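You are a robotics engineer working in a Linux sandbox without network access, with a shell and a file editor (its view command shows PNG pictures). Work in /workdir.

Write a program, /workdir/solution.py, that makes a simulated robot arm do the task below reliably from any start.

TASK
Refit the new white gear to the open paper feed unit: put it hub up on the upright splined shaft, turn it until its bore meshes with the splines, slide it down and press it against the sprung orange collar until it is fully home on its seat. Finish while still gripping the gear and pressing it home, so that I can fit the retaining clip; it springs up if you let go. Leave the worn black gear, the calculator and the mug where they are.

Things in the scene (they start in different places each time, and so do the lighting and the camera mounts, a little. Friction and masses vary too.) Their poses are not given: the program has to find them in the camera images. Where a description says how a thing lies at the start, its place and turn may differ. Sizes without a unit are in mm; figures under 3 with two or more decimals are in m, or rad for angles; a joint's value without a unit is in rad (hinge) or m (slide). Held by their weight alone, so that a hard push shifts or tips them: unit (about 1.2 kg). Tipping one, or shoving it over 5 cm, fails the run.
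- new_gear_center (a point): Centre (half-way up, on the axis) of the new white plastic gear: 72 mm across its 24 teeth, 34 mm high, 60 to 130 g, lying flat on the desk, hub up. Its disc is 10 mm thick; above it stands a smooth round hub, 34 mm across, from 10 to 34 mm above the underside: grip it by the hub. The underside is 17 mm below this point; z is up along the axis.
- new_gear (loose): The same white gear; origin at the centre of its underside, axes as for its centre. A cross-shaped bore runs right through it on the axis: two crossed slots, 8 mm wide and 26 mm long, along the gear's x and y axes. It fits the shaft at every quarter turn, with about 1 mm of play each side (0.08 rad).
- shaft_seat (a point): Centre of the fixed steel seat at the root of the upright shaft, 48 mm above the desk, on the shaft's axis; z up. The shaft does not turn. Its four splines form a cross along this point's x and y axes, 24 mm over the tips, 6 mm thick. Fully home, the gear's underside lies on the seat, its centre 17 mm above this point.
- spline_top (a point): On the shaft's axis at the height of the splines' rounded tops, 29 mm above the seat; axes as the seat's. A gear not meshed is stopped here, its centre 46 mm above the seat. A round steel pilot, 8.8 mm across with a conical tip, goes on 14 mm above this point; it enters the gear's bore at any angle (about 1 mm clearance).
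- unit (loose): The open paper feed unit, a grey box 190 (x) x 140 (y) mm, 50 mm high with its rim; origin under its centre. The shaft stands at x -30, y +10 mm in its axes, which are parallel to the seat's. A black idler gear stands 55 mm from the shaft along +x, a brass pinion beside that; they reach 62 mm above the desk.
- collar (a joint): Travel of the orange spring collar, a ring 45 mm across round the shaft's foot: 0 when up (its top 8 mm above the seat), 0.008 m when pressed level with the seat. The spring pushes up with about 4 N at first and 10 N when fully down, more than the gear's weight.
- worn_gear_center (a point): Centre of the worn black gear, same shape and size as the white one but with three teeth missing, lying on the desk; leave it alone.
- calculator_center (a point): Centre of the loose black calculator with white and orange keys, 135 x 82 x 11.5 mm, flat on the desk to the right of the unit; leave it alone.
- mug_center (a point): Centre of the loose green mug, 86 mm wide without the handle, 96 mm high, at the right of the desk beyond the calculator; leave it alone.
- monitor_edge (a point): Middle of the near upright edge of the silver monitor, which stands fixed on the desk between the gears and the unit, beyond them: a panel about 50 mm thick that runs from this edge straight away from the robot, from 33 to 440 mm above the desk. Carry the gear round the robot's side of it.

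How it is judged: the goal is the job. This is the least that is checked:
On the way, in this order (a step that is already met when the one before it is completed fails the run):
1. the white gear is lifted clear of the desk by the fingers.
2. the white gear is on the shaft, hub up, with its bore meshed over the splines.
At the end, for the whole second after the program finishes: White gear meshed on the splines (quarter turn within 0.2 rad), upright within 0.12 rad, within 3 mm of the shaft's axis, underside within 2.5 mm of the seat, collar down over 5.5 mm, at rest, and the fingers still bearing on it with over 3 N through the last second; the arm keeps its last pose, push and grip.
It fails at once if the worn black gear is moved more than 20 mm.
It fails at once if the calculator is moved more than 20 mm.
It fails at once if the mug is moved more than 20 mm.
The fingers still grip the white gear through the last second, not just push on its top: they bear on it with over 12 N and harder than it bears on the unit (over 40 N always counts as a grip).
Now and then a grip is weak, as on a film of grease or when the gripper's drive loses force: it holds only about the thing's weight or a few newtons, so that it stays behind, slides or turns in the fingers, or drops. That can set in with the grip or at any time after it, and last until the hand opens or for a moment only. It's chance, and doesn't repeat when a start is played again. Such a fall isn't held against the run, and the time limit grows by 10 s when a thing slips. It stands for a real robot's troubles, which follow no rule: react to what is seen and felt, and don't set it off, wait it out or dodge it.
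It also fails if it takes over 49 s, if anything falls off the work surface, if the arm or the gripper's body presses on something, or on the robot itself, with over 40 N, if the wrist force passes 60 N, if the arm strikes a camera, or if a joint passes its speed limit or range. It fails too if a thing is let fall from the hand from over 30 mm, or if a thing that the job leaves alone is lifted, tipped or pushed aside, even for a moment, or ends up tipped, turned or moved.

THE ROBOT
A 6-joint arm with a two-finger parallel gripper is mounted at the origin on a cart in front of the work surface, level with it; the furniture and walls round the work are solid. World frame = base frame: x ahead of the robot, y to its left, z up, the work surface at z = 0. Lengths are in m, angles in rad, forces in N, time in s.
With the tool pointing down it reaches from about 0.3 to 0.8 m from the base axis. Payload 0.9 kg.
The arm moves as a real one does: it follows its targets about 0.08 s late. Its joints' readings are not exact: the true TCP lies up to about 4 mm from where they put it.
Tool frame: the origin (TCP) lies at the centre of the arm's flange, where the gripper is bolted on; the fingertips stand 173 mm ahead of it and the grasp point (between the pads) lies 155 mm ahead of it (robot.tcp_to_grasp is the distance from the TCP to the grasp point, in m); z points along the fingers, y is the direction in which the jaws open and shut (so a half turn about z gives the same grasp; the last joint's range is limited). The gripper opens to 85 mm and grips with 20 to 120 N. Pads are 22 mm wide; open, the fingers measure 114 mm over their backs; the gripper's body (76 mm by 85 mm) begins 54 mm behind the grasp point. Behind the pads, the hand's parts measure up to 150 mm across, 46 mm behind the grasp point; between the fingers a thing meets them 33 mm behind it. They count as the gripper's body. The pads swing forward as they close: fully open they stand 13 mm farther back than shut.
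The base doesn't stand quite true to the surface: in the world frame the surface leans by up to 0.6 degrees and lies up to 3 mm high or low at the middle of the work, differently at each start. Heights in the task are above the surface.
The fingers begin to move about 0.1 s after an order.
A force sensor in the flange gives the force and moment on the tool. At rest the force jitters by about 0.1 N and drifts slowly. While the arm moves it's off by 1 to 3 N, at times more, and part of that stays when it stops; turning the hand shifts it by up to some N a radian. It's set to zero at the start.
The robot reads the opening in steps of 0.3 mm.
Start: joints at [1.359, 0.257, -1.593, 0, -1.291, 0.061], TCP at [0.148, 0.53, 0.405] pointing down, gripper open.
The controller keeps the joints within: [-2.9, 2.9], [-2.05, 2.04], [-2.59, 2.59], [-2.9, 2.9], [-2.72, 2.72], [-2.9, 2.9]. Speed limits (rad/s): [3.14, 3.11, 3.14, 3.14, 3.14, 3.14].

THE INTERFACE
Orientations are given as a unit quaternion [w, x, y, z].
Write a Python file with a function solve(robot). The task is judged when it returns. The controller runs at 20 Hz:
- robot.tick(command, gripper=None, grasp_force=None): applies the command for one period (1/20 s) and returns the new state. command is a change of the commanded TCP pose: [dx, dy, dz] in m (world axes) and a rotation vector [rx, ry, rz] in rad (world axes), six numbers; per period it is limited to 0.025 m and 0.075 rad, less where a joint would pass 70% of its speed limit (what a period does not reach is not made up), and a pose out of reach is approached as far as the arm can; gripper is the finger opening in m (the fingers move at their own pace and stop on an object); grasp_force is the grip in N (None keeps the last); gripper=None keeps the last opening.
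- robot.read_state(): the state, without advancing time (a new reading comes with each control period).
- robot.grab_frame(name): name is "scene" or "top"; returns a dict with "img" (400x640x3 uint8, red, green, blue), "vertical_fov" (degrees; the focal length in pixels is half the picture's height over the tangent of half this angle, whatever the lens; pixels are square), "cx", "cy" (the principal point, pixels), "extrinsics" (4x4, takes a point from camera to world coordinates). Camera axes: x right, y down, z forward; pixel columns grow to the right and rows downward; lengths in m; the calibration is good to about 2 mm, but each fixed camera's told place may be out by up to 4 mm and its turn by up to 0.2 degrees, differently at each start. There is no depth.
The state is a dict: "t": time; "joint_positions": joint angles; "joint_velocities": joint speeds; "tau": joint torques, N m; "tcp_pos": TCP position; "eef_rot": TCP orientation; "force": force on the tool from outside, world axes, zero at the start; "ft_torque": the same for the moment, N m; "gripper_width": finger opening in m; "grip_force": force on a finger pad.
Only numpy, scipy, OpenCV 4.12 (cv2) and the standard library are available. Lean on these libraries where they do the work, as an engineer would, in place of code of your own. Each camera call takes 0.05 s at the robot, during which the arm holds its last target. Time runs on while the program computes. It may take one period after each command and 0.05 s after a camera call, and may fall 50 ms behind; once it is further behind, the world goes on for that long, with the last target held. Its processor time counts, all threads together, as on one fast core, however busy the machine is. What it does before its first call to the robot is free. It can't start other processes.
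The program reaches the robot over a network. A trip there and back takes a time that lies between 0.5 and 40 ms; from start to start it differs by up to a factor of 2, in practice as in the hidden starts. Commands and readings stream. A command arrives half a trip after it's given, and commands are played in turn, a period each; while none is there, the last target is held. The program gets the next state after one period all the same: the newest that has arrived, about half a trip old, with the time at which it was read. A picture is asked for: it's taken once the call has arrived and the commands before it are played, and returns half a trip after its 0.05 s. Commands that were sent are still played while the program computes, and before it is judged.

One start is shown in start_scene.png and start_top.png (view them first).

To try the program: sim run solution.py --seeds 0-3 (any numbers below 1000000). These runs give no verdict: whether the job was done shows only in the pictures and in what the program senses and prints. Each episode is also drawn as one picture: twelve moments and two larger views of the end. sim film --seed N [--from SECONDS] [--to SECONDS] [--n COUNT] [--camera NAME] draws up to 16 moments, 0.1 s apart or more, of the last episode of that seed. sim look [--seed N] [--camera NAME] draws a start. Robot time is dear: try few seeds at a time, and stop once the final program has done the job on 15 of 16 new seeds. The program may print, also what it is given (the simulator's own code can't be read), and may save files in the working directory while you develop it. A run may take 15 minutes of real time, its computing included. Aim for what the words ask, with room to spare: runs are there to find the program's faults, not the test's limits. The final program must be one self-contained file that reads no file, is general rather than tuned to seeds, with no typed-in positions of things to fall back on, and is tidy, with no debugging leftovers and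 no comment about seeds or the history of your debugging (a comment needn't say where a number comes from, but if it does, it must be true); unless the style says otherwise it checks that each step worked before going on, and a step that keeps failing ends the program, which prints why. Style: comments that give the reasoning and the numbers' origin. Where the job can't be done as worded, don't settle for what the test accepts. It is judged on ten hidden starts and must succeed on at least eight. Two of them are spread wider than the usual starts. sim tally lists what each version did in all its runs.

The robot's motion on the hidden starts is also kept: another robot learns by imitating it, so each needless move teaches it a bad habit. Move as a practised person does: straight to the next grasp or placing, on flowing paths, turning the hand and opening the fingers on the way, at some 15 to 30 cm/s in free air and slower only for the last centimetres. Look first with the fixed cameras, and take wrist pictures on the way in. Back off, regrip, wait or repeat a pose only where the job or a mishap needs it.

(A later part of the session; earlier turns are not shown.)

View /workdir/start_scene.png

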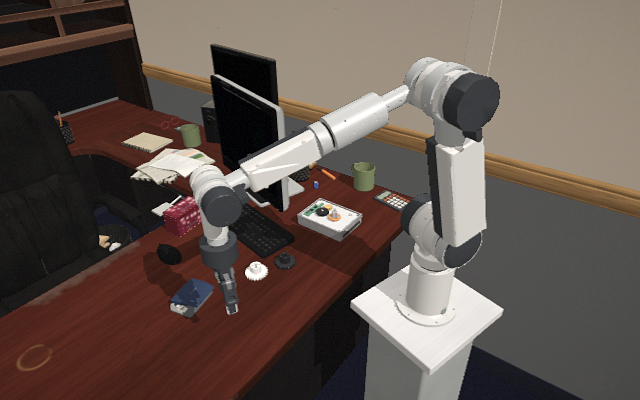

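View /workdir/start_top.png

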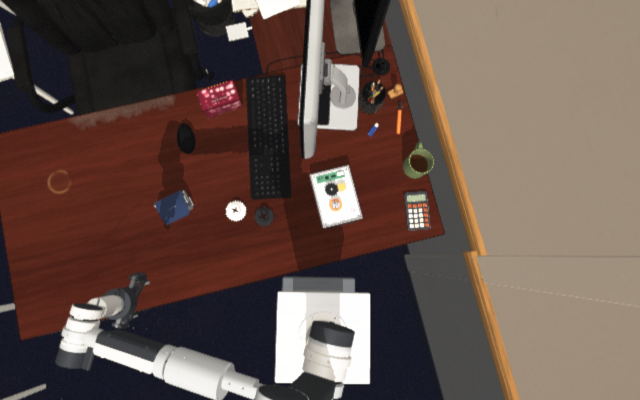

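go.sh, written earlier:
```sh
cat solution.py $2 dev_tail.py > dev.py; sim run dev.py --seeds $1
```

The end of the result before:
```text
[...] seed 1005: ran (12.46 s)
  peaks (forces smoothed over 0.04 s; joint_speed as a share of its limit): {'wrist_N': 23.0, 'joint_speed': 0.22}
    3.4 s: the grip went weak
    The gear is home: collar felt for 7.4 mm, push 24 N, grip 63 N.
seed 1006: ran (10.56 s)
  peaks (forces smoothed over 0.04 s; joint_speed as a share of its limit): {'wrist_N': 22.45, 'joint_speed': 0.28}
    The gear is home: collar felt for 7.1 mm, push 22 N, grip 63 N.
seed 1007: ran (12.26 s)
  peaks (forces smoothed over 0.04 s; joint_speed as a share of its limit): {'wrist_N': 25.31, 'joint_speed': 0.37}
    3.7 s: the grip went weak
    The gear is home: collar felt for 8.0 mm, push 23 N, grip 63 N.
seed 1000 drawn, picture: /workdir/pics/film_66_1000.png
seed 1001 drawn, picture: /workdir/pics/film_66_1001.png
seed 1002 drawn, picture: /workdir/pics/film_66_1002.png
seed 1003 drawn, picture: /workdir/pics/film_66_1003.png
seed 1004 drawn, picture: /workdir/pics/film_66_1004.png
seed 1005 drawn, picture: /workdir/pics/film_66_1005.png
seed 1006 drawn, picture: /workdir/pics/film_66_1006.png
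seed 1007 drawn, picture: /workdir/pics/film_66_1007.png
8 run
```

```bash
cd /workdir; sim run solution.py --seeds 1008-1015 | grep -v 'printed:'; grep -o 'def [a-z_]*' solution.py | sort | uniq -d
```

View /workdir/pics/film_66_1007.png

```text
seed 1008: ran (10.16 s)
  peaks (forces smoothed over 0.04 s; joint_speed as a share of its limit): {'wrist_N': 23.85, 'joint_speed': 0.31}
    The gear is home: collar felt for 7.4 mm, push 22 N, grip 62 N.
seed 1009: ran (10.31 s)
  peaks (forces smoothed over 0.04 s; joint_speed as a share of its limit): {'wrist_N': 20.95, 'joint_speed': 0.19}
    The gear is home: collar felt for 7.3 mm, push 21 N, grip 63 N.
seed 1010: ran (10.51 s)
  peaks (forces smoothed over 0.04 s; joint_speed as a share of its limit): {'wrist_N': 26.68, 'joint_speed': 0.2}
    The gear is home: collar felt for 7.5 mm, push 27 N, grip 65 N.
seed 1011: ran (10.21 s)
  peaks (forces smoothed over 0.04 s; joint_speed as a share of its limit): {'wrist_N': 19.23, 'joint_speed': 0.21}
    The gear is home: collar felt for 8.0 mm, push 20 N, grip 62 N.
seed 1012: ran (10.41 s)
  peaks (forces smoothed over 0.04 s; joint_speed as a share of its limit): {'wrist_N': 24.23, 'joint_speed': 0.3}
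    The gear is home: collar felt for 7.4 mm, push 23 N, grip 62 N.
seed 1013: ran (10.76 s)
  peaks (forces smoothed over 0.04 s; joint_speed as a share of its limit): {'wrist_N': 23.07, 'joint_speed': 0.22}
    The gear is home: collar felt for 8.0 mm, push 23 N, grip 65 N.
seed 1014: ran (37.32 s)
  peaks (forces smoothed over 0.04 s; joint_speed as a share of its limit): {'wrist_N': 28.54, 'joint_speed': 0.34}
    23.0 s: the gear did not go onto the splines
    The gear is home: collar felt for 7.5 mm, push 22 N, grip 62 N.
seed 1015: ran (10.41 s)
  peaks (forces smoothed over 0.04 s; joint_speed as a share of its limit): {'wrist_N': 22.13, 'joint_speed': 0.21}
    The gear is home: collar felt for 7.9 mm, push 23 N, grip 64 N.
seed 1008 drawn, picture: /workdir/pics/film_74_1008.png
seed 1009 drawn, picture: /workdir/pics/film_74_1009.png
seed 1010 drawn, picture: /workdir/pics/film_74_1010.png
seed 1011 drawn, picture: /workdir/pics/film_74_1011.png
seed 1012 drawn, picture: /workdir/pics/film_74_1012.png
seed 1013 drawn, picture: /workdir/pics/film_74_1013.png
seed 1014 drawn, picture: /workdir/pics/film_74_1014.png
seed 1015 drawn, picture: /workdir/pics/film_74_1015.png
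8 run
def __init__
def misfit
def place
def solve
```

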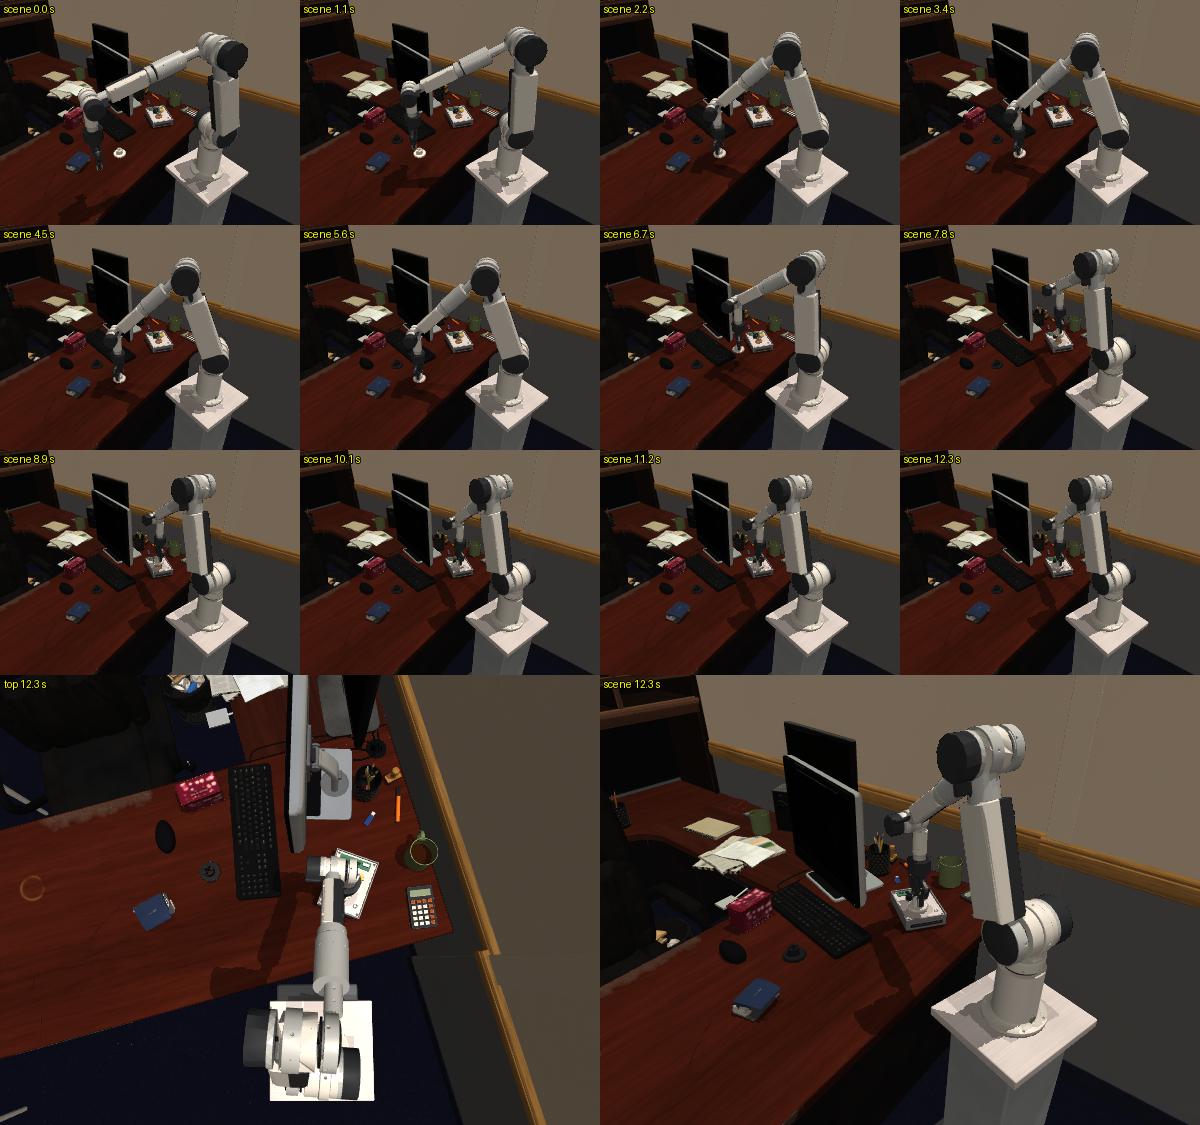

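View /workdir/pics/film_74_1014.png

```bash
cd /workdir && cat solution.py
```

```bash
cd /workdir && sim tally; cat go.sh; ls
```

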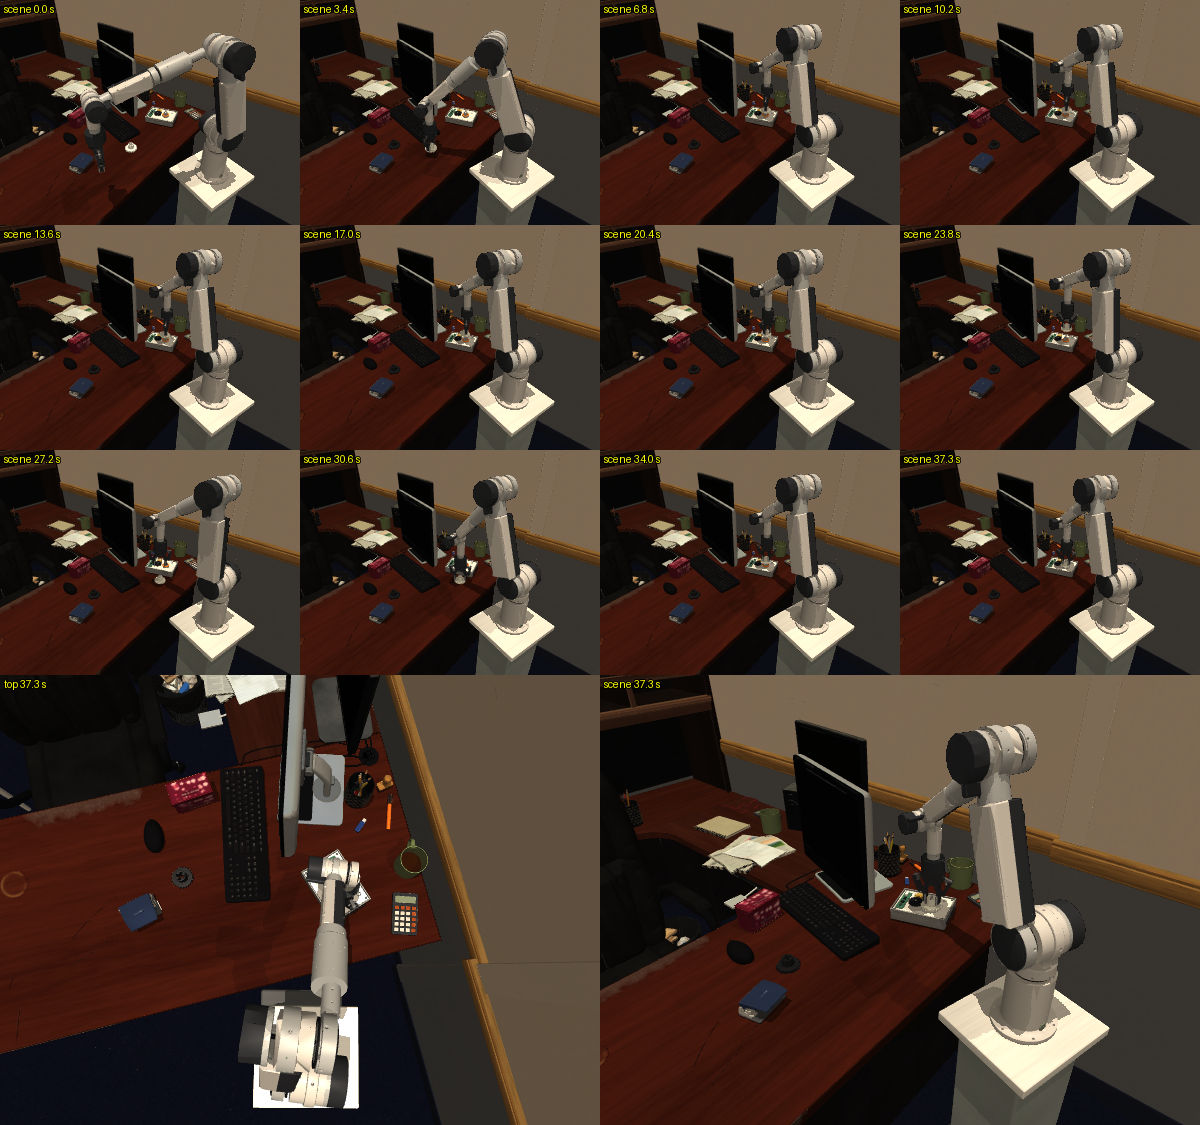

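```text
"""Refit the white gear on the splined shaft of the paper feed unit.

The fixed cameras show about 3.5 mm per pixel and, like the arm, are a few mm
out, while the gear has 1 mm of play. So the work is shared:
  * sub-pixel fits find the gear, its bore's angle, the shaft and the monitor;
  * two pictures taken as the fingers close tie the cameras to the hand, which
    brings the bore within reach of the pilot's cone;
  * from there on the hand gives way to what the wrist feels.
The gear is gripped with the fingertips down on its disc. That squares it in
the hand and fixes its height there, so each contact is known by its height.

Units are m, rad, N and s. Sizes of things are those of the task description.
"""
from collections import Counter, deque, namedtuple

import cv2
import numpy as np
from scipy.interpolate import BSpline
from scipy.optimize import approx_fprime, least_squares
from scipy.spatial.transform import Rotation
from scipy.special import expit

cv2.setNumThreads(1)            # processor time counts over all threads

GEAR_R, GEAR_H, DISC_H, TEETH = 0.036, 0.034, 0.010, 24
SLOT_HALF_WIDTH, SLOT_HALF_LENGTH = 0.004, 0.013
UNIT_HALF, UNIT_H = np.array([0.095, 0.070]), 0.050
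SHAFT_IN_UNIT = np.array([-0.030, 0.010])
SEAT_Z, MONITOR_FOOT_Z = 0.048, 0.033               # above the desk
COLLAR_TOP, SPLINE_TOP, PILOT_TOP = 0.008, 0.029, 0.043     # above the seat
COLLAR_R, COLLAR_Z = 0.0225, SEAT_Z + COLLAR_TOP
QUARTER = np.pi / 2
UP = np.array([0.0, 0.0, 1.0])

DT = 0.05
SPEED, ACCEL, TURN_RATE = 0.28, 0.7, 1.0    # free air; the limit on turning is 1.5 rad/s
CREEP = 0.016       # a hard stop met at this speed peaks at 20 to 30 N
OPENING = 0.056     # 11 mm each side of the hub, yet the fingertips land on the disc
GRIP = 60.0         # well over the 40 N that always counts as a grip
OPEN_TIPS = 0.1686  # flange to fingertips at OPENING: 173 mm less the pads' swing
SWING = 0.005       # the pads' advance from OPENING to the hub, plus a hair of gap
LEVER = OPEN_TIPS + SWING + DISC_H          # flange to the held gear's underside
PRESS = 18.0        # well over the 10 N of the spring, far below the 60 N limit of the wrist
CLEAR_Z = 0.31      # TCP height with the fingertips over 40 mm above the mug and the pilot
MONITOR_ROOM = 0.14     # the wrist stands some 85 mm out, the panel 25 mm; the rest is margin
SLIPS = 6           # slips come by chance, so they get more tries than other mishaps

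# Where the top view puts a gear lying on the desk, the angle of its bore, and
# how far the hub's top stands to one side of the disc (nothing if it lies flat).
Gear = namedtuple("Gear", "xy angle lean")
# A scene picture, with the gear's expected and traced places (or None) at height z.
Sighting = namedtuple("Sighting", "scene z expected xy")


class Failure(Exception):
    """A step cannot be done; the message says why."""


class Dropped(Exception):
    """The gear has left the fingers."""


class Weak(Exception):
    """The gear is still between the fingers, but they hardly hold it."""


def wrap(angle, period):
    return (angle + period / 2) % period - period / 2


def heading(angle):
    return np.stack([np.cos(angle), np.sin(angle)], axis=-1)


def azimuth(v):
    return np.arctan2(v[..., 1], v[..., 0])


def turned(v, angle):
    c, s = np.cos(angle), np.sin(angle)
    return np.array([c * v[0] - s * v[1], s * v[0] + c * v[1], v[2]])


# ------------------------------------------------------------------ seeing

# Plan views cover the arm's reach over the desk; columns are x, rows are y.
PLAN_ORIGIN, PLAN_STEP, PLAN_SIZE = np.array([0.15, -0.70]), 0.0025, (280, 560)


class View:
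    """One camera picture with its told calibration."""

    def __init__(self, robot, name):
        frame = robot.grab_frame(name)
        self.name, self.img = name, frame["img"]
        self.focal = len(self.img) / 2 / np.tan(np.radians(frame["vertical_fov"]) / 2)
        pose = np.asarray(frame["extrinsics"])
        self.eye = pose[:3, 3]
        lens = np.array([[self.focal, 0, frame["cx"]], [0, self.focal, frame["cy"]], [0, 0, 1]])
        self.rays = lens @ pose[:3, :3].T

    def _plane(self, z):
        """Homography from the level plane at height z to the picture."""
        return self.rays @ np.column_stack([np.eye(3)[:, :2], z * UP - self.eye])

    @staticmethod
    def _map(points, homography):
        points = np.asarray(points, float)
        return cv2.perspectiveTransform(points.reshape(-1, 1, 2), homography).reshape(points.shape)

    def pixel(self, xy, z):
        return self._map(xy, self._plane(z))

    def ground(self, uv, z):
        return self._map(uv, np.linalg.inv(self._plane(z)))

    def green(self, uv):
        """The green channel, where white things stand out best from the red desk."""
        channel = self.img[..., 1].astype(np.float32)
        return cv2.remap(channel, uv.astype(np.float32), None, cv2.INTER_CUBIC)

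    def plan(self, z):
        grid = np.array([[PLAN_STEP, 0, PLAN_ORIGIN[0]], [0, PLAN_STEP, PLAN_ORIGIN[1]], [0, 0, 1]])
        return cv2.warpPerspective(self.img, self._plane(z) @ grid, PLAN_SIZE,
                                   flags=cv2.INTER_LINEAR | cv2.WARP_INVERSE_MAP).astype(np.float32)

    def patch(self, xy, z, radius):
        """Places and colours of the pixels round a point."""
        n = int(radius * self.focal / np.linalg.norm(np.r_[xy, z] - self.eye)) + 1
        uv = np.mgrid[-n:n + 1, -n:n + 1].reshape(2, -1).T + np.rint(self.pixel(xy, z)).astype(int)
        uv = np.clip(uv, 0, np.array(self.img.shape[1::-1]) - 1)
        return uv, self.img[uv[:, 1], uv[:, 0]].astype(float)


def plan_cell(xy):
    return np.rint((xy - PLAN_ORIGIN) / PLAN_STEP).astype(int)


def ring(inner, outer):
    """Averaging kernel over a ring in a plan view."""
    radius = np.hypot(*np.mgrid[-20:21, -20:21]) * PLAN_STEP
    kernel = ((radius >= inner) & (radius < outer)).astype(np.float32)
    return kernel / kernel.sum()


def best_match(image, kernel):
    _, score, _, cell = cv2.minMaxLoc(cv2.filter2D(image.astype(np.float32), -1, kernel))
    return PLAN_ORIGIN + PLAN_STEP * np.array(cell), score


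def fit_disc(distance, values, xy, radius):
    """Fit a disc with an edge one pixel soft; distance(centre) gives each pixel's radius."""
    def misfit(q):
        return q[3] + q[4] * expit((q[2] - distance(q[:2])) / 0.001) - values
    start = [*xy, radius, values.min(), np.ptp(values)]
    return least_squares(misfit, start, x_scale=[0.001] * 3 + [10, 10], max_nfev=8,
                         loss="soft_l1", f_scale=20)


def cross_template(angle):
    """The dark bore in the white hub, 1 mm a pixel and as soft as the top camera shows it."""
    offset = np.mgrid[-11:12, -11:12].T * 0.001
    a, b = np.abs(offset @ heading(angle)), np.abs(offset @ heading(angle + QUARTER))
    return -(expit((SLOT_HALF_WIDTH - np.minimum(a, b)) / 0.001)
             * expit((SLOT_HALF_LENGTH - np.maximum(a, b)) / 0.001)).astype(np.float32)


CROSSES = {angle: cross_template(angle) for angle in np.radians(np.arange(0, 90, 3))}


def find_bore(top, xy):
    """Angle of the cross in the hub's top, and its offset from the disc's centre at xy.

    Should glare wash the cross out, the angle is a guess that the meshing turn puts right.
    """
    reach = 14      # mm; the offset of a gear that leans by 35 degrees
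    half = reach + 11
    patch = top.green(top.pixel(xy + np.mgrid[-half:half + 1, -half:half + 1].T * 0.001, GEAR_H))
    found = []
    for angle, template in CROSSES.items():
        _, match, _, cell = cv2.minMaxLoc(cv2.matchTemplate(patch, template, cv2.TM_CCOEFF_NORMED))
        found.append((match, angle, (np.array(cell) - reach) * 0.001))
    match, angle, offset = max(found, key=lambda f: f[0])
    return angle, offset * (match > 0.6)


def whiteness(top):
    return top.plan(DISC_H).min(axis=2)


def find_gear(top, white):
    """The gear in the top view: the whitest disc of its size. None if not seen whole."""
    xy, contrast = best_match(white, ring(0.018, 0.031) - ring(0.040, 0.048))
    if contrast < 70:
        return None
    uv, rgb = top.patch(xy, DISC_H, 0.045)
    places = top.ground(uv, DISC_H)
    rim = np.abs(np.hypot(*(places - xy).T) - GEAR_R) < 0.009
    fit = fit_disc(lambda c: np.hypot(*(places[rim] - c).T), rgb[rim, 1], xy, GEAR_R)
    xy = fit.x[:2]
    # The misfit is under a tenth of the contrast for the gear, far more for the calculator's keys.
    ragged = np.sqrt(np.mean(fit.fun ** 2)) > 0.22 * fit.x[4]
    if ragged or abs(fit.x[2] - GEAR_R) > 0.004:
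        return None
    angle, lean = find_bore(top, xy)
    # A tooth lies on each slot's axis, so the ripple that the teeth leave in the
    # misfit gives the angle more finely than the cross, which picks the tooth.
    offset = places[rim] - xy
    weight = np.exp(-((np.hypot(*offset.T) - fit.x[2]) / 0.003) ** 2)
    tooth = np.angle(-np.sum(fit.fun * weight * np.exp(1j * TEETH * azimuth(offset)))) / TEETH
    return Gear(xy, angle + wrap(tooth - angle, 2 * np.pi / TEETH), lean)


def trace_gear(scene, xy, z):
    """The gear's axis from its disc's outline in the oblique view, or None.

    Only the near side and the flanks are used, as the fingers hide the rest.
    """
    facing = azimuth(scene.eye[:2] - xy)
    around = np.radians(np.r_[-120:-95:5, -85:86:5, 100:121:5])
    height = np.where(np.abs(around) < QUARTER, z, z + DISC_H)
    rim = (GEAR_R - 0.001) * heading(facing + around)       # the teeth blur to a little less

    def outline(centre, scale=1.0):
        points = np.c_[centre + scale * rim, height] - scene.eye
        uvw = points @ scene.rays.T
        return uvw[:, :2] / uvw[:, 2:]

    for search in (4.0, 1.5):       # pixels: first for the cameras' errors, then finely
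        start = outline(xy)
        onward = 0.001 * heading(facing + around + QUARTER)
        normal = heading(azimuth(scene.pixel(xy + rim + onward, z) - scene.pixel(xy + rim, z)) + QUARTER)
        normal *= np.sign(np.sum(normal * (outline(xy, 1.1) - start), axis=1))[:, None]
        steps = np.arange(-search, search + 0.01, 0.1)
        line = start[:, None] + steps[:, None] * normal[:, None]
        inside, outside = (scene.green(line + s * 0.6 * normal[:, None]) for s in (-1, 1))
        fall = (inside - outside) * (outside < 110)     # edges to the dark desk, not of shadows on the gear
        seen = fall.max(axis=1) > 40
        if seen.sum() < 15:
            return None
        edge = line[np.arange(len(line)), fall.argmax(axis=1)]
        fit = least_squares(lambda c: np.sum((outline(c) - edge) * normal, axis=1)[seen], xy,
                            x_scale=0.001, loss="cauchy", f_scale=0.3, max_nfev=12)
        xy = fit.x
    return xy if np.sum(np.abs(fit.fun) < 0.5) >= 0.5 * len(around) else None


def finger_offset(scene, xy, z, yaw):
    """How far along the pads the closed hand stands from the gear's axis, or None.

    The near finger's back shows as a dark bar against the gear. Measured in
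    such pictures, it is 15 mm wide, 19 to 27 mm from the axis, and ends 4 mm
    above the disc. Seen from the side, it matches badly and is not used.
    """
    facing = heading(azimuth(scene.eye[:2] - xy))
    pads, jaws = heading(yaw), heading(yaw + QUARTER)
    uv, rgb = scene.patch(xy, z + DISC_H, GEAR_R)
    on_disc = scene.ground(uv, z + DISC_H) - xy
    front = (np.hypot(*on_disc.T) < 0.032) & (on_disc @ facing > -0.008)
    rays = np.stack([scene.ground(uv[front], z + DISC_H + h) - xy for h in np.arange(0.004, 0.031, 0.002)])
    out = rays @ jaws * np.sign(jaws @ facing)
    offsets = np.arange(-0.012, 0.0121, 0.0005)
    bar = (expit((0.0075 - np.abs(rays @ pads - offsets[:, None, None])) / 0.002)
           * expit((0.004 - np.abs(out - 0.023)) / 0.002)).max(axis=1)
    dark = -np.minimum(rgb[front, 1], np.median(rgb[front, 1]))     # lit or shaded, white is white
    match = np.corrcoef(dark, bar)[0, 1:]
    return offsets[match.argmax()] if match.max() > 0.85 and abs(jaws @ facing) > 0.4 else None


def trace_collar(view, xy):
    """The shaft's axis from the orange collar's outline near xy, or None."""
    uv, rgb = view.patch(xy, COLLAR_Z, 0.044)
    upper = view.ground(uv, COLLAR_Z)
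    side = view.ground(uv, COLLAR_Z - 0.005) - upper        # its wall shows too, some 5 mm of it
    orange = rgb[:, 0] - rgb[:, 2]
    away = heading(azimuth(xy - view.eye[:2]))

    def distance(centre, pick):
        a, d = upper[pick] - centre, side[pick]
        t = np.clip(-np.sum(a * d, axis=1) / np.sum(d * d, axis=1), 0, 1)
        return np.hypot(*(a + t[:, None] * d).T)

    # Start from the best ring within the 20 mm by which the cameras may disagree.
    trials = xy + np.mgrid[-8:9, -8:9].reshape(2, -1).T * 0.0025
    radius = np.linalg.norm(upper - trials[:, None], axis=2)
    band = np.exp(-((radius - 0.019) / 0.003) ** 2) - np.exp(-(radius / 0.010) ** 2)
    xy = trials[np.argmax(band @ orange)]
    for _ in range(2):
        offset = upper - xy
        pick = (np.hypot(*offset.T) > 0.019) & (distance(xy, slice(None)) < 0.028)
        if view.name == "scene":    # the shaft hides the far side
            pick &= (offset @ away < 0) | (np.abs(offset @ [-away[1], away[0]]) > 0.015)
        fit = fit_disc(lambda c: distance(c, pick), orange[pick], xy, COLLAR_R)
        xy = fit.x[:2]
    return xy if abs(fit.x[2] - COLLAR_R) < 0.005 and fit.x[4] > 35 else None


def find_shaft(top):
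    """The shaft's place, and the splines' angle, which is that of the unit's outline."""
    plan = top.plan(COLLAR_Z)
    orange = np.maximum(plan[..., 0] - plan[..., 2], 0) * (plan[..., 0] > 140)
    xy, _ = best_match(orange, ring(0.016, 0.022) - ring(0, 0.012) - ring(0.026, 0.031))
    xy = trace_collar(top, xy)
    if xy is None:
        raise Failure("the orange collar is not to be seen")
    along, one = np.linspace(-0.9, 0.9, 12), np.ones(12)
    sides = np.r_[np.c_[one, along], np.c_[-one, along], np.c_[along, one], np.c_[along, -one]]
    angles = np.radians(np.arange(-180, 180, 0.5))

    def brightness(margin):
        points = (sides * (UNIT_HALF + margin) - SHAFT_IN_UNIT) @ [1, 1j] * np.exp(1j * angles)[:, None]
        return top.green(top.pixel(xy + np.stack([points.real, points.imag], -1), UNIT_H)).mean(axis=1)

    contrast = brightness(-0.002) - brightness(0.002)
    if contrast.max() < 30:
        raise Failure("the unit's outline is not to be seen round the collar")
    return xy, angles[contrast.argmax()]


def bare_desk(plan):
    """The desk is red in light and in shadow; the things on it are not."""
    return plan[..., 0] - plan[..., 1] > 0.2 * plan[..., 0]


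def find_monitor(top, gear_xy, shaft_xy, shaft_angle):
    """Foot of the monitor's near edge: the near end of a long grey strip between gear and unit."""
    plan = top.plan(MONITOR_FOOT_Z)
    desk = bare_desk(plan)
    # Even in shade the silver edge is well up from black, which the keyboard beside it is not.
    black, bright = np.percentile(plan[..., 1][~desk], 10), np.median(plan[..., 0][desk])
< truncated lines 331-678 >
        """Take a scene picture, and trace the gear near where it is expected."""
        scene = View(self.robot, "scene")
        z = self.gear(self.survey.errors)[2]
        expected = self.survey.expect(scene, self.gear, z)
        return Sighting(scene, z, expected, trace_gear(scene, expected, z))

    def note(self, seen):
        if seen.xy is not None:
            self.survey.saw(seen.scene, self.gear, 0, seen.scene.pixel(seen.xy, seen.z), 0.2)

    def touch_disc(self, depth, force):
        """Feel for the disc with the open fingers, and make room for their swing as they close."""
        arm = self.arm
        if not arm.feel_down(depth, force):
            return None
        touch = arm.place
        arm.step((arm.lead() + SWING) * UP)
        for _ in range(2):      # the fingers, slow to start, then keep behind the rising arm
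            arm.step()
        return touch

    # ---- the steps of the job

    def reach(self, rise=0.0, hub=(0, 0, 0)):
        """To 9 mm above the disc, as desk and arm together may be 7 mm out."""
        goal = self.survey.reading(self.gear(self.survey.errors)) + hub + (DISC_H + OPEN_TIPS + 0.009) * UP
        drop = np.clip(self.arm.target[2] + rise - goal[2], 0.01, 0.12)
        self.arm.follow(self.route(rise, goal, drop), self.grasp_yaw(goal[:2]), CREEP, OPENING)
        return self.pick

    def pick(self):
        """Grip the hub, and work out from the pictures where the hand must take it."""
        arm, survey = self.arm, self.survey
        touch = self.touch_disc(0.05, 5.0)
        if touch is None:
            raise Failure("the fingers found nothing where the gear was seen")
        arm.step(opening=0.0)
        if self.flat:
            self.note(self.sight_gear())    # before the fingers move
        closed = arm.close()
        self.grasp, self.regripped = (arm.place, arm.yaw), False
        if not arm.on_hub():
            self.mishap("the fingers missed the hub")
            return self.search
        if not closed:
            self.mishap("the grip went weak", SLIPS)
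            arm.open()
            self.gear = survey.new_gear(self.gear(survey.errors)[:2], self.flat)
            return self.pick
        if not self.flat:
            return self.move_to_desk
        survey.touched(self.gear, touch)
        self.gear = survey.gripped(self.gear, *self.grasp)
        seen = self.sight_gear()
        self.note(seen)
        # An offset along the pads swings round with the hand, so it must be told from a camera's error.
        offset = None if seen.xy is None else finger_offset(seen.scene, seen.xy, seen.z, arm.yaw)
        if offset is not None:
            survey.stood(self.gear, *self.grasp, offset)
        survey.solve()
        in_hand = turned(survey.in_hand(self.gear, self.grasp[0]), self.turn())
        self.home = survey.reading(survey.seat(survey.errors) - in_hand)
        return self.carry

    def carry(self):
        """Up out of the clutter, low across the desk, and down towards the pilot."""
        arm = self.arm
        beside_unit = self.over_shaft(0.22)         # after a fall: its wall is 50 mm high
        path = self.route(0.11 if beside_unit else 0.065, self.home + (PILOT_TOP + 0.014) * UP, 0.03)
        arm.follow(path, arm.yaw + self.turn(), 0.024, watch=self.check_firm)
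        self.settle()
        return self.thread

    def settle(self):
        """Zero the wrist's reading on the way down; it settles at a steady creep."""
        if not self.arm.feel_down(0.007, 5.0, self.check_held, 0.024):
            self.arm.tare(4)

    def slide(self):
        """Go down, giving way sideways, until the gear is well onto the splines or is held up.

        Gives "meshed", "stopped" (a sudden stop), or "wedged": the pilot has met a
        slot of the bore, which is narrower than it, and the push has crept up.
        """
        arm, trace = self.arm, []
        for _ in range(160):
            height, push = self.height(), arm.load()[2]
            if height < SPLINE_TOP - 0.009:
                return "meshed"
            self.check_held()
            trace.append((height, push))
            heights, pushes = np.array(trace).T
            run_in = pushes[(heights > height + 0.0012) & (heights < height + 0.004)]
            wedging = len(run_in) > 1 and np.median(run_in) > 1.3 and height > SPLINE_TOP - 0.003
            if wedging and pushes[-6:].mean() > 2.5 and push > 2.5:
                return "wedged"
            if len(trace) > 6 and pushes[-6:].min() > 4:
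                break
            # Slower under a side load, so that the hand has time to follow the cone.
            free = 0.0012 / (1 + np.linalg.norm(arm.side_load()) / 1.5)
            down = np.interp(push, [1.5, 4, 8], [free, 0.0002, 0])
            if push > 8:        # a hard stop: take back what the lagging arm has yet to go
                down = min(0, 0.0005 - arm.lead())
            # The grip is soft on the pilot and stiff once on the splines, so give less there.
            arm.give(down, 0.00025 if height > SPLINE_TOP - 0.004 else 0.0001)
        return "stopped"

    def thread(self):
        """Over the pilot and onto the splines, with a cure for each way of being held up."""
        hops, swept = 0, False
        while (outcome := self.slide()) != "meshed":
            # A gear that has slid in the fingers stops high too, so only two hops go by height alone.
            on_tip = self.height() > (SPLINE_TOP + PILOT_TOP) / 2
            if (outcome == "wedged" and hops < 3) or (on_tip and hops < 2):
                hops += 1
                self.hop(self.towards_pilot(outcome == "wedged"))
            elif outcome == "stopped" and not swept and self.arm.firm():
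                swept = True
                self.sweep()
            else:
                self.mishap("the gear did not go onto the splines")
                # It may be the grip that slips; if a fresh one doesn't help, start again from the desk.
                if outcome == "stopped" and not on_tip and not self.regripped:
                    return self.regrip
                return self.move_to_desk
        return self.press

    def towards_pilot(self, in_slot):
        """Twist to and fro: a pilot off the gear's axis drags it at right angles to the offset."""
        arm, drags = self.arm, []
        arm.step(arm.place - arm.target)
        for turn, periods in ((0.03, 4), (-0.03, 8), (0.03, 8)):
            for _ in range(periods):
                arm.step(turn=turn)
            arm.step()
            self.check_held()
            drags.append(arm.side_load(2))
        for _ in range(4):
            arm.step(turn=-0.03)
        way = azimuth(drags[0] + drags[2] - 2 * drags[1]) + QUARTER
        if in_slot:
            way -= wrap(way - (self.bore_angle + arm.yaw - self.grasp[1]), QUARTER)
        return heading(way)

    def hop(self, way):
        """Move 5 mm along; the cone finds the last 3 mm. Lift clear of the pilot
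        first, or the unit, which slides at some 4 N, is dragged along."""
        arm = self.arm
        clear = self.home[2] + max(PILOT_TOP, self.height()) + 0.006
        while arm.target[2] < clear:
            arm.step(0.002 * UP)
        arm.glide(arm.target + np.r_[0.005 * way, 0.003])
        self.home[:2] = arm.target[:2]
        self.settle()

    def sweep(self):
        """Centred but not meshed: turn under a push until the gear goes down.

        It is most likely just a little out, so try 0.25 rad one way before a quarter turn the other.
        """
        arm, top, first_yaw = self.arm, self.height(), self.arm.yaw
        way = 1.0 if arm.state["joint_positions"][5] > 0 else -1.0      # keeps the last joint in range
        for end in (-0.25, QUARTER):
            for _ in range(130):
                self.check_held()
                load, sunk = arm.load(), top - self.height()
                if sunk > 0.003:
                    return
                left = first_yaw + way * end - arm.yaw
                if abs(left) < 0.01 or load[5] * np.sign(left) < -0.4:      # more would turn the unit
                    break
                # At 0.35 rad/s the 0.16 rad of play lasts three times the arm's reaction time.
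                blocked = load[2] > (3 if sunk < 0.0005 else 9)
                down = np.interp(load[2], [2, 10, 20, 35], [0.0005, 0, 0, -0.0003])
                arm.give(down, 0.0003, np.clip(left, -0.35 * DT, 0.35 * DT) * blocked)

    def press(self):
        """Against the collar, then onto the seat until the push holds steady."""
        arm, collar, steady = self.arm, None, 0
        for _ in range(120):
            self.check_held()
            push = arm.load()[2]
            if not arm.firm() and push > 2.5:
                self.mishap("the grip went weak", SLIPS)
                return self.regrip
            collar = None if push < 2 else collar or self.height()
            # Slower as the spring stiffens, so that the seat is met at 10 mm/s.
            down = np.interp(push, [1, 4, 11, 14, PRESS, 32, 45],
                             [0.0013, 0.0007, 0.0005, 0.00012, 0, 0, -0.0003])
            arm.give(down, 0.00005 if push < 12 else 0)
            steady = steady + 1 if PRESS - 3 < push < 38 else 0
            if steady == 6:
                # Home is a hard stop after the collar's 8 mm, less the first, which passes unfelt.
                travel = collar - self.height()
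                if arm.firm() and (travel > 0.0055 or self.height() < 0.002):
                    print(f"The gear is home: collar felt for {travel * 1000:.1f} mm, push {push:.0f} N, "
                          f"grip {arm.state['grip_force']:.0f} N.")
                    return None
                break
        self.mishap("the gear stuck short of its seat")
        return self.regrip

    # ---- after a mishap

    def regrip(self):
        """Take a fresh hold of the gear while the shaft keeps it in place."""
        arm, self.regripped = self.arm, True
        if self.height() < COLLAR_TOP + 0.002:      # let the spring up first
            arm.glide(np.r_[arm.place[:2], self.home[2] + COLLAR_TOP + 0.002])
        arm.open()
        if self.height() > PILOT_TOP + 0.008:       # it fell before the hand was quite there
            arm.glide(self.home + (PILOT_TOP + 0.002) * UP)
        for _ in range(4):      # the wrist's reading must settle: the collar gives way at only 4 N
            arm.step()
        if self.touch_disc(self.height() + 0.004, 2.2) is not None and arm.close():
            return self.thread
        if arm.on_hub():
            self.mishap("the grip went weak", SLIPS)
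            return self.regrip
        self.mishap("the gear is not on the shaft")
        return self.search

    def move_to_desk(self):
        """Lift the gear off whatever it is on, to lay it flat and look at it afresh."""
        self.flat = False
        self.arm.glide(self.arm.target + 0.05 * UP, self.check_held)
        return self.set_down

    def set_down(self):
        """Put the gear back, or on the nearest bare stretch of desk, and let go of it."""
        arm, survey = self.arm, self.survey
        arm.brake()
        self.check_held()
        here, (picked, yaw) = arm.target, self.grasp
        room = cv2.distanceTransform(1 - self.clutter, cv2.DIST_L2, 5) * PLAN_STEP
        spots = PLAN_ORIGIN + PLAN_STEP * np.argwhere(room > GEAR_R + 0.022)[:, ::-1]
        radius = np.hypot(*spots.T)         # well inside the arm's reach of 0.3 to 0.8 m
        spots = spots[(radius > 0.34) & (radius < 0.7) & (self.monitor_gap(spots) > MONITOR_ROOM)]
        if self.flat:
            spots = np.r_[spots, [picked[:2]]]
        xy = spots[np.argmin(np.hypot(*(spots - here[:2]).T))]
        level = survey.reading(survey.on_desk(survey.errors, xy))[2] + LEVER
        # Slow down early by as much as the gear may have slid in the fingers.
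        goal = np.r_[xy, min(level + 0.022, here[2])]
        if np.linalg.norm(goal - here) > 0.003:
            arm.follow(self.route(0, goal, here[2] - goal[2] + 0.002), arm.yaw, CREEP, watch=self.check_held)
        arm.feel_down(arm.target[2] - level + 0.003, 4.0, self.check_held)
        arm.step(arm.lead() * UP)
        arm.open()
        if not self.flat:
            return self.search
        self.gear = survey.new_gear(xy)
        self.bore_angle += arm.yaw - yaw
        return self.pick

    def gear_shift(self):
        """How far the scene camera sees the gear from where it should lie; None if not within 5 mm."""
        seen = self.sight_gear()
        if seen.xy is not None and np.linalg.norm(seen.xy - seen.expected) < 0.005:
            return seen.xy - seen.expected
        return None

    def look_for_gear(self):
        """What is newly white in the top view, with the arm swung out of the way if need be."""
        arm = self.arm
        here, rightmost = azimuth(arm.target), azimuth(self.shaft) - 0.3
        for bearing in (None, *(b for b in (here - 0.5, here + 0.5) if b > rightmost)):
            if bearing is not None:
                radius = min(np.hypot(*arm.target[:2]), self.monitor[0] - MONITOR_ROOM - 0.04)
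                path = self.route(max(CLEAR_Z - arm.target[2], 0), np.r_[radius * heading(bearing), CLEAR_Z], 0)
                arm.follow(path, arm.yaw + bearing - azimuth(arm.target))
            top = View(self.robot, "top")
            gear = find_gear(top, np.maximum(whiteness(top) - self.white, 0))
            if gear is not None:
                return top, gear
        raise Failure("the fallen gear is not to be seen, or not hub up in the clear")

    def search(self):
        """Find the gear again and reach for it."""
        arm, survey = self.arm, self.survey
        arm.open()
        if self.flat and arm.target[2] > self.grasp[0][2] + 0.02:
            shift = self.gear_shift()
            if shift is not None:       # it simply stayed behind
                self.gear = survey.new_gear(self.gear(survey.errors)[:2] + shift)
                return self.reach
        top, gear = self.look_for_gear()
        column, row = plan_cell(gear.xy)
        on_clutter = cv2.filter2D(self.clutter.astype(np.float32), -1, ring(0, 0.030))[row, column] > 0.15
        self.flat = np.linalg.norm(gear.lean) < 0.004 and not on_clutter
        self.bore_angle = gear.angle
        self.gear = survey.new_gear(gear.xy, self.flat)
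        survey.saw(top, self.gear, DISC_H, top.pixel(gear.xy, DISC_H), 0.12 if self.flat else 0.5)
        survey.solve()
        # Unless both cameras show it flat on the desk, it may rest on something: start
        # feeling 30 mm higher, and aim half-way up the leaning hub.
        sure = self.flat and self.gear_shift() is not None
        return self.reach(max(CLEAR_Z - arm.target[2], 0), np.r_[gear.lean / 2, 0.0 if sure else 0.03])


def solve(robot):
    try:
        Job(robot).run()
    except Failure as why:
        print("Stopped:", why)
```

```text
versions 1-17: 46 runs
version 18, dev.py: 2 runs, on seeds 24-25; peak wrist force 18 N, highest fall 0 mm, largest shift of a thing to be left alone 0 mm
version 19, inj_15.py: 1 runs, on seeds 15; peak wrist force 21 N, highest fall 0 mm, largest shift of a thing to be left alone 0 mm
version 20, inj_12.py: 1 runs, on seeds 12; peak wrist force 25 N, highest fall 0 mm, largest shift of a thing to be left alone 0 mm
version 21, inj_13.py: 1 runs, on seeds 13; peak wrist force 21 N, highest fall 0 mm, largest shift of a thing to be left alone 0 mm
version 22, inj_16.py: 1 runs, on seeds 16; peak wrist force 27 N, highest fall 0 mm, largest shift of a thing to be left alone 0 mm
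version 23, inj_18.py: 1 runs, on seeds 18; peak wrist force 22 N, highest fall 19 mm, largest shift of a thing to be left alone 0 mm
version 24, inj_19.py: 1 runs, on seeds 19; peak wrist force 23 N, highest fall 31 mm, largest shift of a thing to be left alone 0 mm
version 25, inj_20.py: 1 runs, on seeds 20; peak wrist force 26 N, highest fall 0 mm, largest shift of a thing to be left alone 0 mm
version 26, inj_21.py: 1 runs, on seeds 21; peak wrist force 22 N, highest fall 0 mm, largest shift of a thing to be left alone 0 mm
version 27, inj_22.py: 1 runs, on seeds 22; peak wrist force 26 N, highest fall 60 mm, largest shift of a thing to be left alone 0 mm
version 28, inj_14.py: 1 runs, on seeds 14; peak wrist force 28 N, highest fall 72 mm, largest shift of a thing to be left alone 0 mm
version 29, solution.py as it stands: 16 runs, on seeds 1000-1015; peak wrist force 28 N, highest fall 0 mm, largest shift of a thing to be left alone 0 mm
cat solution.py $2 dev_tail.py > dev.py; sim run dev.py --seeds $1
budget.py
cal_hook.py
crop.py
data
dev.py
dev_tail.py
exp.py
exp_body.py
go.sh
hooks.py
inj.sh
pics
plot.py
probe.py
pv.py
solution.py
start_scene.png
start_top.png
t1.py
t2.py
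t3.py
t4.py
t5.py
t6.py
t7.py
t8.py
util.py
vis.py
z.py
z2.py
```

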